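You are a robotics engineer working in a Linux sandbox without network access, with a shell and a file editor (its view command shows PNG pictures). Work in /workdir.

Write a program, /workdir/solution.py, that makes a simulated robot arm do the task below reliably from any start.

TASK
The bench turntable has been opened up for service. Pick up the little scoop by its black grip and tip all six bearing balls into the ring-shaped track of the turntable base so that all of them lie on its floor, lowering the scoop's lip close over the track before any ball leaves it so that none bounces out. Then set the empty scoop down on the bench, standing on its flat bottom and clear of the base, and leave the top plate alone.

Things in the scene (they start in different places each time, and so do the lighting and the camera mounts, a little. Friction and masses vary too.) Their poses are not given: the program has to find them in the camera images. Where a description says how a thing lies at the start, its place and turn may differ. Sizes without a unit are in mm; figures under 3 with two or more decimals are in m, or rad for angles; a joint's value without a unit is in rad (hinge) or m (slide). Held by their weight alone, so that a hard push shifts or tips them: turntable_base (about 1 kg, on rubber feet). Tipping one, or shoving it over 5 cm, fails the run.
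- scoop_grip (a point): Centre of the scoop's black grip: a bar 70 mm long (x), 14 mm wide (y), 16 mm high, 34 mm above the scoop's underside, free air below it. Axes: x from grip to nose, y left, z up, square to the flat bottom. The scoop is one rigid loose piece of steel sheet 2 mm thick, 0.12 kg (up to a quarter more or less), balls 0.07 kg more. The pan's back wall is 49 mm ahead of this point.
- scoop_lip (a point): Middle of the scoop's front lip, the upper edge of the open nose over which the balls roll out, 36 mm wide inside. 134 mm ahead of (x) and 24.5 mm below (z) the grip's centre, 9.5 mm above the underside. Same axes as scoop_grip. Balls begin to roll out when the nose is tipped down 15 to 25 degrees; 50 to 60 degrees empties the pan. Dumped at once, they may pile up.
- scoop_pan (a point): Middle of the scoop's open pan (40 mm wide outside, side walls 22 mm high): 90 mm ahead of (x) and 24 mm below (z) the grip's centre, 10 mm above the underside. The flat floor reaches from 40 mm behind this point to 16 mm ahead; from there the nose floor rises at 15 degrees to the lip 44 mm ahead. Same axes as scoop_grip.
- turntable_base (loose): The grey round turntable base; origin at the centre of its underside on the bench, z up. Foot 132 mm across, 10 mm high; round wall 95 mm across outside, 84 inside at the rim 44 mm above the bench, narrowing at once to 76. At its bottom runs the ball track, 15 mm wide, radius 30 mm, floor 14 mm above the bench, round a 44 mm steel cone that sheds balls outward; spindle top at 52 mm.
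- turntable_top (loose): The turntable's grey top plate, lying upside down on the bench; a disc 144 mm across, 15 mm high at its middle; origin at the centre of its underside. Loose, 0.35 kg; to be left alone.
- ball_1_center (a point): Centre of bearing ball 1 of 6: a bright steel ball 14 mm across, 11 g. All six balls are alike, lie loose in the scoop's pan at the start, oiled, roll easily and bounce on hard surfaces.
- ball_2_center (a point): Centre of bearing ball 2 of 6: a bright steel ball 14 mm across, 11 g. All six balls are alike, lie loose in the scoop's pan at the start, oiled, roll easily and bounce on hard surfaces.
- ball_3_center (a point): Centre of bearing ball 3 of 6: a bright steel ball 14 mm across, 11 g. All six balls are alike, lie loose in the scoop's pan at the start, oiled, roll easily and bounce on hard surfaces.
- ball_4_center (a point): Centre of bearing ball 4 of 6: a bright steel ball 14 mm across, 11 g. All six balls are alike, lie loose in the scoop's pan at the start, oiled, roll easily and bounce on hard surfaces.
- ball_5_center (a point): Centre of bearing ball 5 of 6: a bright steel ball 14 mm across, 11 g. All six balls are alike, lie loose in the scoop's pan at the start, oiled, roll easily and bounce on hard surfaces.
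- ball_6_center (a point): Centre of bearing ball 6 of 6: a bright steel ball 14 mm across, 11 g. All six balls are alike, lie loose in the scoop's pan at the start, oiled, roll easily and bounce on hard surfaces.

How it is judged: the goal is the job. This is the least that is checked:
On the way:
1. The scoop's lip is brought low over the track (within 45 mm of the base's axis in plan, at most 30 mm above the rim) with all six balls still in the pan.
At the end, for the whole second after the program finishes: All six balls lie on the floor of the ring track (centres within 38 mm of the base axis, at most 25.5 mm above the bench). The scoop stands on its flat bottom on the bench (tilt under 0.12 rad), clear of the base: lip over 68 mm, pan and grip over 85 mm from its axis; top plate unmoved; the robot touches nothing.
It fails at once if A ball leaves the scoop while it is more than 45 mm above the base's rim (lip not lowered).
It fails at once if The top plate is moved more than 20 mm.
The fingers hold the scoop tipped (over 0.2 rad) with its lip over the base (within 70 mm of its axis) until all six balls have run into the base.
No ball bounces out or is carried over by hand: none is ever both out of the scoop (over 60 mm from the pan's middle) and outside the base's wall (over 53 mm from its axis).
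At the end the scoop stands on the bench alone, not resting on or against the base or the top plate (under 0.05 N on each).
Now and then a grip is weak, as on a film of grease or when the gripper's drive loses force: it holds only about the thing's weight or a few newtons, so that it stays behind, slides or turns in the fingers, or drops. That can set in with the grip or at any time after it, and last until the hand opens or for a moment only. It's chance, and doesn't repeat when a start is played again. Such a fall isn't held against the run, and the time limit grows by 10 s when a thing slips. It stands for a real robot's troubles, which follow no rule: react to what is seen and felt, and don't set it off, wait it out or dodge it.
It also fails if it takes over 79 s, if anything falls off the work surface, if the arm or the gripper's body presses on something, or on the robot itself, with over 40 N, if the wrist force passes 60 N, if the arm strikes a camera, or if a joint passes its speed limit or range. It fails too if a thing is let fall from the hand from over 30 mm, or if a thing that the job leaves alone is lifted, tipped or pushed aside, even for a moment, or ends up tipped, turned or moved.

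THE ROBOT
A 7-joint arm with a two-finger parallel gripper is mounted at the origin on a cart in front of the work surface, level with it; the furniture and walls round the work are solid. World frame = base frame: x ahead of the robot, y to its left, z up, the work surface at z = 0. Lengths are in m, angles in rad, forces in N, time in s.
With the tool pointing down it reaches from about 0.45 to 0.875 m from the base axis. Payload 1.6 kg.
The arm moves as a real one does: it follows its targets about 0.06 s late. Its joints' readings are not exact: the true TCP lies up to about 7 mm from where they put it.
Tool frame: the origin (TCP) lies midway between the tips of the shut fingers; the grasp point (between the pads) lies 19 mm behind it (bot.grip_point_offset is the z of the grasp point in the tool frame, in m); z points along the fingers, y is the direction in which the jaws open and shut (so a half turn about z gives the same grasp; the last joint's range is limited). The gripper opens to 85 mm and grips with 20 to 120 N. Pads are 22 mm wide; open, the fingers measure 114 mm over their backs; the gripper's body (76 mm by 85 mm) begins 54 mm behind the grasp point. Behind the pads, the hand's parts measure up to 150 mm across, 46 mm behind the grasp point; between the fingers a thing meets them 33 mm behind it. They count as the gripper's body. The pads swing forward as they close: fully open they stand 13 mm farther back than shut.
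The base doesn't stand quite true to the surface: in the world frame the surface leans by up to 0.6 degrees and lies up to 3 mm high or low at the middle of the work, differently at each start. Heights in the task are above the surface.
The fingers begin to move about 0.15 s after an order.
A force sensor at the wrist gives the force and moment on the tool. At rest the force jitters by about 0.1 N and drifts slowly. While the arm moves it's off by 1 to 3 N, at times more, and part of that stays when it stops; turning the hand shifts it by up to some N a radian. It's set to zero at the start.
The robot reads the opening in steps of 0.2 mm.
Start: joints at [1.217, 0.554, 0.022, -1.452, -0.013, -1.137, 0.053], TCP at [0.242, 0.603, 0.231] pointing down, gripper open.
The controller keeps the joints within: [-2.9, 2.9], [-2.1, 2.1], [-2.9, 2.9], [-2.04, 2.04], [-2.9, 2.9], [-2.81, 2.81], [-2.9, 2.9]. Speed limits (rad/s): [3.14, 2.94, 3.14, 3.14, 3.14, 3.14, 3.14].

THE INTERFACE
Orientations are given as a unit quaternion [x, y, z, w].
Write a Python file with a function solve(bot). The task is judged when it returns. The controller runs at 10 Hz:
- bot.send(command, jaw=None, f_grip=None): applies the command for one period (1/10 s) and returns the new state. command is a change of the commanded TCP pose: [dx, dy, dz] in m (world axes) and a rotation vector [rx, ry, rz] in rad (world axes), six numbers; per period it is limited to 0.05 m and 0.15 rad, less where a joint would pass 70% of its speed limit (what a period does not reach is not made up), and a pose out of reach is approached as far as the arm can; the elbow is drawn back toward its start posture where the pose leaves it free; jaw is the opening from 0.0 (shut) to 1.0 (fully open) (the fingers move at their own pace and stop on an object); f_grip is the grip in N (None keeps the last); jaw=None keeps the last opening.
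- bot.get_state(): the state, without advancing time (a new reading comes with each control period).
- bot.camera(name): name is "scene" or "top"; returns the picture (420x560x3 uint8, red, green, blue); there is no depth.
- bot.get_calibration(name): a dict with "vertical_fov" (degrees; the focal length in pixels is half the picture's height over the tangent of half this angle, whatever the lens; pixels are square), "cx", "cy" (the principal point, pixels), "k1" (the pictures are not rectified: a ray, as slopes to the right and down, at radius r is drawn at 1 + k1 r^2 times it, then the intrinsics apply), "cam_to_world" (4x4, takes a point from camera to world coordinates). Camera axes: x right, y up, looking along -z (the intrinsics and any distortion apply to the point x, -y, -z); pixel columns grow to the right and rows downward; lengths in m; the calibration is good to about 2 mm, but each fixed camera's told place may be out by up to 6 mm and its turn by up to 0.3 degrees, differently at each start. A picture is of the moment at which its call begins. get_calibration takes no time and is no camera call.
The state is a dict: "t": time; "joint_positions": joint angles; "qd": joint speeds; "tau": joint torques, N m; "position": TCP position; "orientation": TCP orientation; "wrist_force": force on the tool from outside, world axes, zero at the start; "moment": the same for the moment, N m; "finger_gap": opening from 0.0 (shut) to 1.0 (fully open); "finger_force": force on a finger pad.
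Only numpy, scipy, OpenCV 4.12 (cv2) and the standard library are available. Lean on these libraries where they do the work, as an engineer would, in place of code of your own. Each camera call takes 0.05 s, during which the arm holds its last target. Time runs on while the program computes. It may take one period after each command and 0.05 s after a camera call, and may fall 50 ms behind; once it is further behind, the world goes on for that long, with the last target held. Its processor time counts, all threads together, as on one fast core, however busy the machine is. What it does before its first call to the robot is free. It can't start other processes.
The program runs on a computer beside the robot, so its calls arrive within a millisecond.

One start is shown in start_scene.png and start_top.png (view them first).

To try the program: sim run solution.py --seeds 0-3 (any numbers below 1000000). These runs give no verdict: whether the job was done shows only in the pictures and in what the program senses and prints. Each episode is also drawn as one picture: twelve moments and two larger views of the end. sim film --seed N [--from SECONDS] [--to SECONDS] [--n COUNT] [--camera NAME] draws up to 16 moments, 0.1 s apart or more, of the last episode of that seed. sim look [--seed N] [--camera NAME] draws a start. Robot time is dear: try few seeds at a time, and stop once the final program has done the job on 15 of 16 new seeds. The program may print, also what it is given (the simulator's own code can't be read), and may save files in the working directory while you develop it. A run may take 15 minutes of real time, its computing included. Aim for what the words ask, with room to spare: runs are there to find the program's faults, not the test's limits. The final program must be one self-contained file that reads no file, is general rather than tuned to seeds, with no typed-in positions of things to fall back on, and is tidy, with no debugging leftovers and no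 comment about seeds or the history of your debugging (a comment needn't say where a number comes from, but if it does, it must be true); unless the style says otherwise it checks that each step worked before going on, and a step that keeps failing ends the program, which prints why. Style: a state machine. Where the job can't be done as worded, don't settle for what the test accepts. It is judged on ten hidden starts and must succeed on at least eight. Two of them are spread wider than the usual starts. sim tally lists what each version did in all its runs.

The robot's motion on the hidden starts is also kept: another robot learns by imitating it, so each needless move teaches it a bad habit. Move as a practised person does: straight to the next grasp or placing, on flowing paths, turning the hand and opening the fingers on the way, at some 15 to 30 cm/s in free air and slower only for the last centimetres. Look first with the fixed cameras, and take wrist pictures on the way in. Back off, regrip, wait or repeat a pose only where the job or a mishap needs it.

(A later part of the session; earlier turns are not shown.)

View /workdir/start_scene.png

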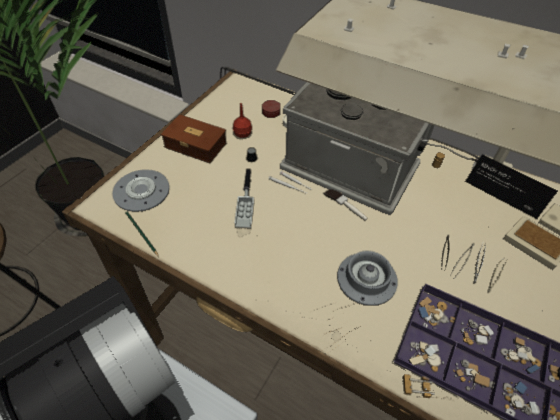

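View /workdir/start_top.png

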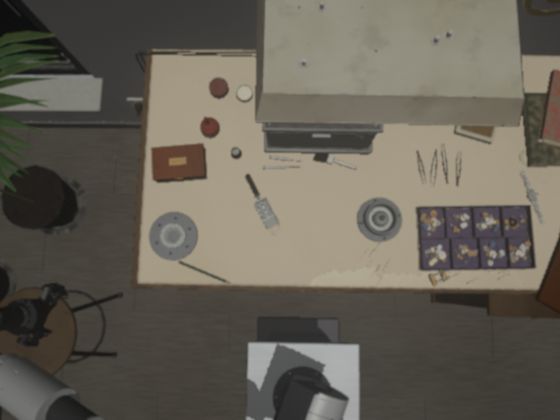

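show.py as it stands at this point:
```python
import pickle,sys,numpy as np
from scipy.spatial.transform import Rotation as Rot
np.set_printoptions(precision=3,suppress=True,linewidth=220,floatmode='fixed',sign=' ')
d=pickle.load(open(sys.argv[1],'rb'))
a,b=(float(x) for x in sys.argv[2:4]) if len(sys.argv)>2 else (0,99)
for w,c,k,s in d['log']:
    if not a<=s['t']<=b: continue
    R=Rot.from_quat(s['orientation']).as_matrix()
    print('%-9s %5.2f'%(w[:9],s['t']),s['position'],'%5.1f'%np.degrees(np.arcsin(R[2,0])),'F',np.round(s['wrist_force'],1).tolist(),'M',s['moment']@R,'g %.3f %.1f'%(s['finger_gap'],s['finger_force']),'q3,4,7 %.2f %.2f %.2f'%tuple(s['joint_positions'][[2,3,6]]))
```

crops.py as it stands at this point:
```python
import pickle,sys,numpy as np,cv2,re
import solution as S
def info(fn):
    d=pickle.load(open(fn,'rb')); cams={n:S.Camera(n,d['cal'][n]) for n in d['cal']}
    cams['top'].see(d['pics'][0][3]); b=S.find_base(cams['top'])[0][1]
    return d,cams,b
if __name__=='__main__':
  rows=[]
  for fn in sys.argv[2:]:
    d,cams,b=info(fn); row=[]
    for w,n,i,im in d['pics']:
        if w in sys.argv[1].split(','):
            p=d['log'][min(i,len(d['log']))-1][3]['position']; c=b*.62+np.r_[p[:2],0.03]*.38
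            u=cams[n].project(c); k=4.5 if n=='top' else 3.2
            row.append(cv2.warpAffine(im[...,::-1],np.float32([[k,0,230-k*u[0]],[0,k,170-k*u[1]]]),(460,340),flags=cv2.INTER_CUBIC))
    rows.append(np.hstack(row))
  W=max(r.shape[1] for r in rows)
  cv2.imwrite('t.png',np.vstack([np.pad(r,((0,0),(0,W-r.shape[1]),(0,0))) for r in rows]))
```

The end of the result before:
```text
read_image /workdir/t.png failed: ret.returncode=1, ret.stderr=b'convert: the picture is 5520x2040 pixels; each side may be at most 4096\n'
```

```bash
cd /workdir; sed -i 's/rows.append(np.hstack(row))/rows.append(np.hstack(row[:2]+row[-2:] if len(row)>4 else row))/' crops.py; python3 crops.py aim,end data/r*.pkl
```

View /workdir/t.png

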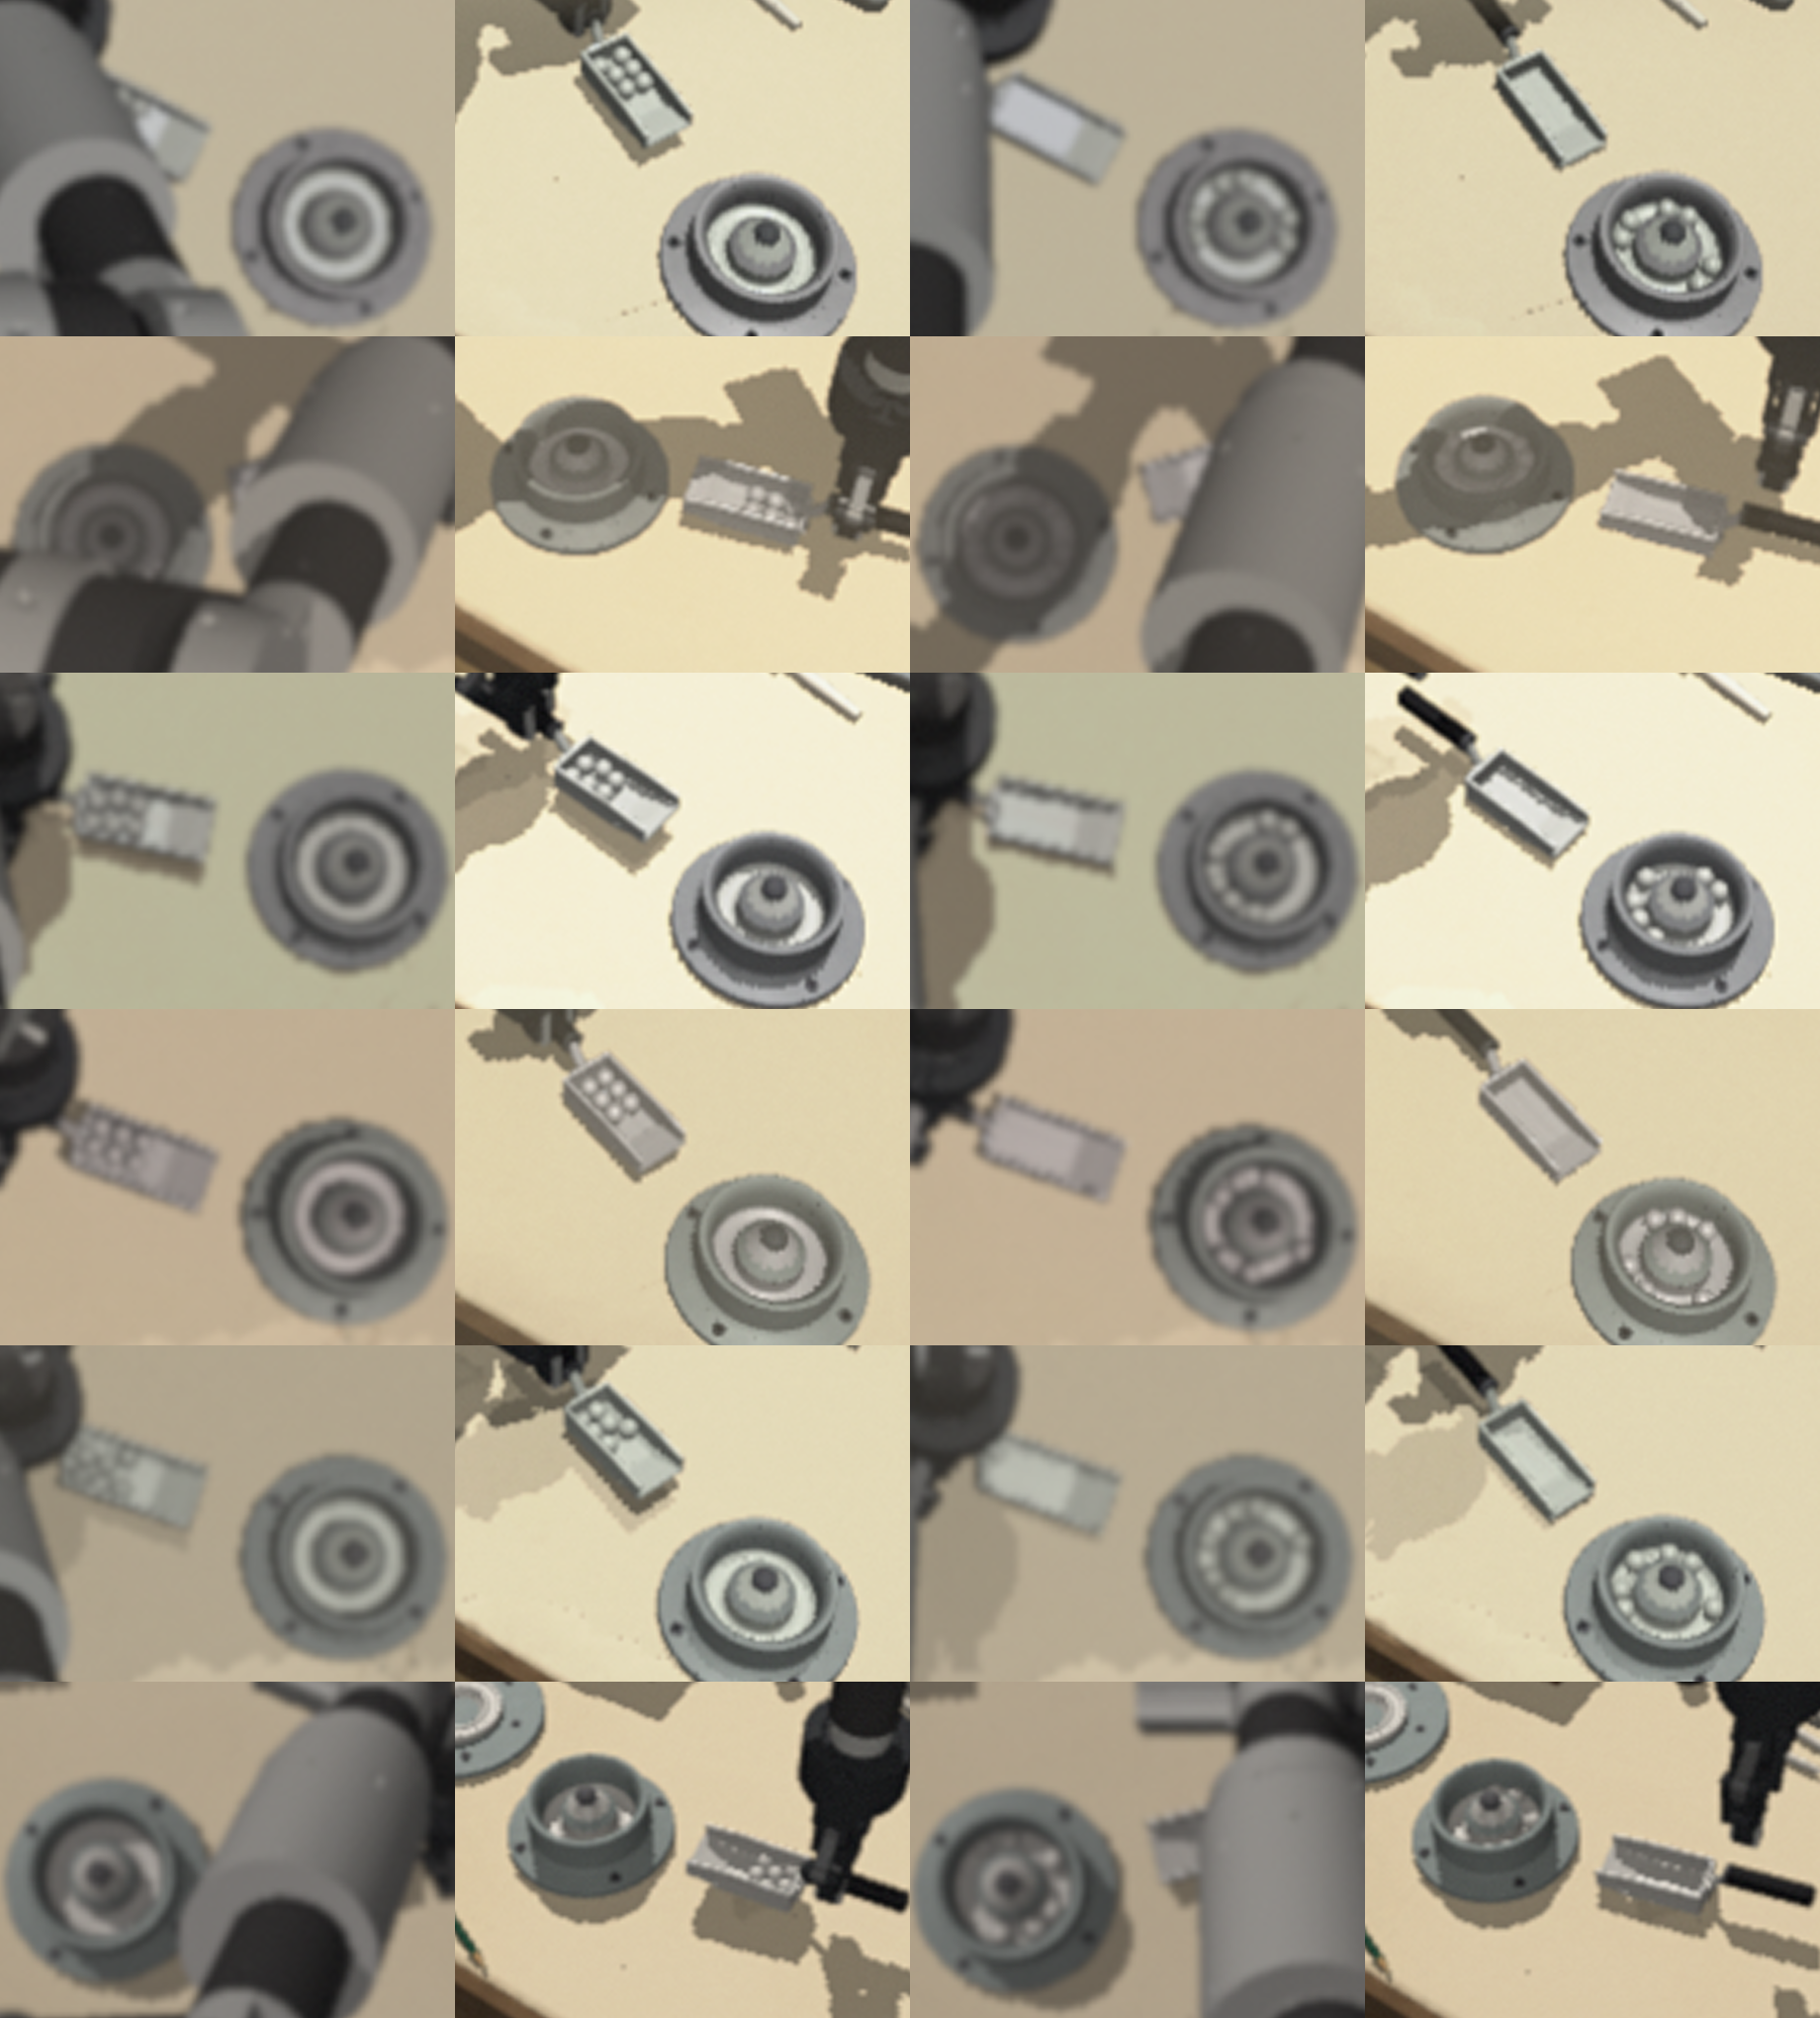

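```bash
cd /workdir; python3 show.py data/r21771641.pkl 7.4 9.6 | cut -c1-110; python3 show.py data/r21771641.pkl 12.8 14.1| cut -c1-110; cat > touch.py <<'E'
import pickle,sys,numpy as np
for fn in sys.argv[1:]:
    L=pickle.load(open(fn,'rb'))['log']; S=[l[3] for l in L]; W=np.array([l[0] for l in L])
    P=np.array([s['position'] for s in S]); F=np.array([s['wrist_force'] for s in S]); ff=np.array([s['finger_force'] for s in S])
    g=np.where(W=='carry')[0][0]-1; r=np.where(W=='release')[0][0]; k=np.arange(r-10,r); f0=np.median(F[r-20:r-10,2])
    print(fn[-12:-4],'ratchet %.0f'%(ff[r-12]-ff[g+3]),' '.join('%.1f:%.0f'%(1e3*(P[i,2]-P[g,2]),F[i,2]-f0) for i in k))
E
python3 touch.py data/r*.pkl
```

```text
pour       7.47 [ 0.491 -0.074  0.069]   4.0 F [-0.1, 0.6, -2.2] M [-0.005 -0.200 -0.014] g 0.135 114.3 q3,4,7
pour       7.58 [ 0.491 -0.074  0.073]   2.1 F [0.2, 0.7, -2.2] M [ 0.037 -0.147 -0.022] g 0.135 114.3 q3,4,7 
pour       7.67 [ 0.491 -0.075  0.077]  -0.1 F [-0.1, 0.6, -2.3] M [ 0.001 -0.101 -0.004] g 0.135 114.3 q3,4,7
pour       7.78 [ 0.491 -0.076  0.081]  -2.3 F [-0.2, 0.7, -2.0] M [ 0.001 -0.070 -0.009] g 0.135 114.3 q3,4,7
pour       7.88 [ 0.491 -0.077  0.085]  -4.5 F [-0.4, 0.6, -1.6] M [ 0.009 -0.033 -0.015] g 0.135 114.3 q3,4,7
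pour       7.97 [ 0.491 -0.078  0.089]  -6.5 F [0.5, 0.6, -2.1] M [-0.003  0.019  0.003] g 0.135 114.4 q3,4,7 
pour       8.07 [ 0.490 -0.079  0.092]  -8.2 F [0.2, 0.7, -1.7] M [ 0.006  0.043 -0.008] g 0.135 114.3 q3,4,7 
pour       8.18 [ 0.490 -0.079  0.094]  -9.4 F [0.2, 0.6, -2.1] M [ 0.015  0.053 -0.014] g 0.135 114.3 q3,4,7 
pour       8.28 [ 0.489 -0.079  0.095] -10.4 F [0.2, 0.4, -2.0] M [ 0.018  0.054 -0.022] g 0.135 114.3 q3,4,7 
pour       8.38 [ 0.489 -0.079  0.097] -11.2 F [0.3, 0.5, -1.6] M [ 0.036  0.080 -0.013] g 0.135 116.9 q3,4,7 
pour       8.47 [ 0.489 -0.080  0.098] -12.1 F [0.0, 0.3, -1.5] M [ 0.014  0.163 -0.002] g 0.135 124.4 q3,4,7 
pour       8.57 [ 0.489 -0.080  0.100] -12.8 F [0.2, 0.2, -2.4] M [-0.000  0.108 -0.006] g 0.133 126.8 q3,4,7 
pour       8.68 [ 0.489 -0.081  0.101] -13.5 F [0.2, 0.2, -2.0] M [ 0.014  0.106 -0.014] g 0.133 128.7 q3,4,7 
pour       8.78 [ 0.488 -0.081  0.102] -14.1 F [0.3, 0.3, -1.8] M [ 0.021  0.136 -0.015] g 0.133 129.9 q3,4,7 
pour       8.88 [ 0.488 -0.081  0.103] -14.7 F [0.2, 0.6, -2.0] M [ 0.007  0.123 -0.003] g 0.133 130.8 q3,4,7 
pour       8.97 [ 0.488 -0.082  0.104] -15.3 F [0.2, 0.3, -1.4] M [-0.005  0.215 -0.013] g 0.133 132.0 q3,4,7 
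pour       9.07 [ 0.488 -0.082  0.106] -15.8 F [0.1, 0.3, -1.1] M [ 0.047  0.288 -0.042] g 0.133 132.5 q3,4,7 
pour       9.18 [ 0.488 -0.083  0.107] -16.4 F [0.4, 0.2, -0.8] M [-0.001  0.296 -0.020] g 0.133 132.0 q3,4,7 
pour       9.28 [ 0.488 -0.083  0.108] -17.0 F [-0.1, 0.4, -0.6] M [-0.026  0.282 -0.004] g 0.133 132.1 q3,4,7
pour       9.38 [ 0.487 -0.083  0.109] -17.6 F [-0.2, 0.1, -1.3] M [-0.020  0.269  0.004] g 0.133 131.4 q3,4,7
pour       9.47 [ 0.487 -0.084  0.110] -18.2 F [0.3, 0.7, -0.8] M [-0.014  0.242  0.005] g 0.133 131.7 q3,4,7 
pour       9.57 [ 0.487 -0.084  0.111] -18.9 F [-0.1, 0.6, -1.1] M [-0.025  0.256  0.009] g 0.133 131.5 q3,4,7
withdraw  12.88 [ 0.510 -0.021  0.072]  -3.0 F [0.8, 1.2, -1.8] M [ 0.007 -0.046 -0.010] g 0.133 131.5 q3,4,7 
withdraw  12.97 [ 0.511 -0.019  0.065]  -1.5 F [-0.1, 1.2, -1.5] M [ 0.000 -0.067 -0.006] g 0.133 131.5 q3,4,7
withdraw  13.07 [ 0.513 -0.019  0.058]  -0.5 F [0.1, 0.8, -1.6] M [ 0.017 -0.041 -0.014] g 0.133 131.5 q3,4,7 
withdraw  13.18 [ 0.514 -0.018  0.049]   0.4 F [0.1, 1.0, -0.9] M [ 0.007 -0.078 -0.018] g 0.133 131.5 q3,4,7 
withdraw  13.28 [ 0.514 -0.018  0.040]   1.2 F [-0.0, 0.3, -1.6] M [ 0.009 -0.069 -0.009] g 0.133 131.5 q3,4,7
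withdraw  13.38 [ 0.514 -0.017  0.032]   1.8 F [-0.1, 0.6, -2.1] M [-0.009 -0.085 -0.017] g 0.133 131.5 q3,4,7
withdraw  13.47 [ 0.514 -0.016  0.028]   2.1 F [-0.2, 0.3, -1.3] M [-0.001 -0.008 -0.004] g 0.133 131.5 q3,4,7
set_down  13.57 [ 0.515 -0.015  0.027]   2.1 F [-0.6, -0.2, 1.7] M [-0.039  0.324  0.054] g 0.133 131.8 q3,4,7
set_down  13.68 [ 0.516 -0.015  0.026]   2.1 F [-1.2, -0.1, 4.4] M [-0.181  0.614  0.122] g 0.133 132.2 q3,4,7
release   13.78 [ 0.516 -0.014  0.026]   2.0 F [-0.7, 2.3, 7.7] M [-0.187  0.494  0.126] g 0.133 132.7 q3,4,7 
release   13.88 [ 0.516 -0.014  0.025]   2.1 F [-0.1, -0.0, -0.0] M [ 0.002 -0.013 -0.009] g 0.200 0.0 q3,4,7 
release   13.97 [ 0.515 -0.014  0.024]   2.1 F [0.1, 0.3, -0.1] M [-0.003 -0.013 -0.007] g 0.376 0.0 q3,4,7 -0
inspect   14.07 [ 0.515 -0.015  0.025]   2.1 F [0.6, 0.4, -0.3] M [ 0.021 -0.004 -0.013] g 0.541 0.0 q3,4,7 -0
21765784 ratchet 18 52.3:-0 45.1:0 38.0:1 29.1:0 19.8:-1 12.2:-0 7.9:-0 6.9:-0 6.4:1 5.4:6
21766152 ratchet 5 47.6:-0 39.9:-0 30.3:-0 20.6:0 13.0:-1 8.6:-1 7.3:-0 6.6:-0 5.3:-1 3.6:4
21767221 ratchet 15 53.4:-1 46.1:-1 38.8:-0 29.8:-0 20.4:-0 12.9:-0 8.6:-0 7.5:-0 7.0:2 5.9:6
21771641 ratchet 17 62.6:0 53.0:-0 45.6:-0 38.5:-0 29.8:0 20.8:-0 13.3:-1 8.8:0 7.9:3 7.1:6
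21771730 ratchet 19 61.7:-1 52.6:0 45.3:-0 38.2:0 29.3:0 20.1:-0 12.6:-1 8.3:-1 7.2:1 6.8:3
21780917 ratchet 12 40.0:0 30.6:-0 20.8:-0 13.1:-0 8.6:-0 7.4:-0 6.5:0 5.0:-0 3.2:-0 1.7:5
```

```bash
cd /workdir; cat > an7.py <<'E'
import sys,glob,pickle,numpy as np,solution as S,crops,cv2
from scipy.spatial.transform import Rotation as Rot
np.set_printoptions(precision=2,suppress=True,linewidth=220)
def scores(cam,scoop,mode):
    places=S.BALL_PLACES@scoop[0].T+scoop[1]
    spot=np.vstack([np.zeros(3),S.ring(.0075,0,12)@cam.axes.T])
    L=cam.light
    if mode>=1: L=cv2.morphologyEx(L,cv2.MORPH_OPEN,np.ones((3,3)))
    sh=cam.sample(np.log(cv2.GaussianBlur(L,(0,0),.6)+.05),places[:,None]+spot)
    sc=sh[:,0]-np.sort(sh[:,1:],axis=1)[:,-3 if mode<2 else -2]
    return min(sc[k] for k in S.peaks(sc,places,3,.011))
T=[]
for fn in sorted(glob.glob('old/r*.pkl')+glob.glob('data/r*.pkl')):
    d,cams,b=crops.info(fn); L=d['log']; W=np.array([l[0] for l in L])
    c=cams['scene']; c.see(d['pics'][1][3]); o=S.fit_outline([c],S.BASE_LOOK,(np.eye(3),b),S.SLIDE,(9,7,5,3,2,1.5))[0][1]
    out=[]
    for w in('aim','end'):
        i,im=[(i,im) for ww,n,i,im in d['pics'] if ww==w and n=='scene'][0]
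        c.see(im); s=L[np.where(W=='aim')[0][0]][3]; y=S.yaw_of(Rot.from_quat(s['orientation']).as_matrix())
        if S.heading(y)@(o-s['position'])[:2]<0: y+=np.pi
        gs=(S.attitude(y,-.05*(w=='aim')),np.r_[o[:2]-.226*S.heading(y),.046 if w=='aim' else .034])
        p,q=S.fit_outline([c],S.PAN_LOOK,gs,S.SLIDE,(8,5,3,1.5))
        out+=[w,'%.2f'%q,np.array([scores(c,p,m) for m in range(3)])]
        if w=='aim' and q<.85:
            u=c.project(p[1]+p[0][:,0]*.09).astype(int); r=c.tint/(c.light+.1); row=[]
            for x in (im[...,::-1],c.steel*255,r*1000+100):
                x=np.uint8(np.clip(x,0,255)); x=x if x.ndim==3 else cv2.cvtColor(x,cv2.COLOR_GRAY2BGR)
                x=cv2.resize(x[u[1]-30:u[1]+30,u[0]-45:u[0]+45],None,fx=5,fy=5)
                for k in c.project(S.outline(c,[z@p[0].T+p[1] for z in S.PAN])[0]): cv2.circle(x,tuple(int(a) for a in (k-u+(45,30))*5+2),1,(0,0,255),-1)
                row.append(x)
            T.append(np.hstack(row))
    print(fn[-12:-4],*out)
if T: cv2.imwrite('t.png',np.vstack(T))
E
python3 an7.py
```

View /workdir/t.png

```text
21765784 aim 0.93 [0.35 0.21 0.18] end 0.94 [0.01 0.   0.  ]
21766152 aim 0.65 [0.19 0.13 0.08] end 0.91 [0.02 0.01 0.  ]
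21767221 aim 0.89 [0.37 0.28 0.25] end 0.93 [0.01 0.   0.  ]
21771641 aim 0.89 [0.26 0.14 0.11] end 0.95 [0.01 0.   0.  ]
21771730 aim 0.79 [0.22 0.14 0.1 ] end 0.95 [0.01 0.   0.  ]
21780917 aim 0.92 [0.22 0.12 0.11] end 0.91 [0.2  0.13 0.06]
21653362 aim 0.68 [0.2  0.18 0.13] end 0.93 [0.01 0.   0.  ]
21653641 aim 0.94 [0.23 0.13 0.1 ] end 0.98 [ 0.01  0.   -0.  ]
21653928 aim 0.89 [0.24 0.16 0.13] end 0.94 [0.02 0.02 0.01]
21680640 aim 0.82 [0.31 0.15 0.13] end 0.96 [0.01 0.   0.  ]
21681199 aim 0.86 [ 0.08  0.02 -0.01] end 0.97 [0.13 0.06 0.01]
21681358 aim 0.94 [0.27 0.18 0.13] end 0.94 [ 0.01  0.   -0.  ]
21681412 aim 0.94 [0.14 0.06 0.04] end 0.98 [ 0.05  0.05 -0.  ]
21686603 aim 0.93 [0.28 0.2  0.18] end 0.87 [0.02 0.01 0.01]
21687854 aim 0.81 [0.24 0.13 0.08] end 0.96 [0.02 0.01 0.  ]
```

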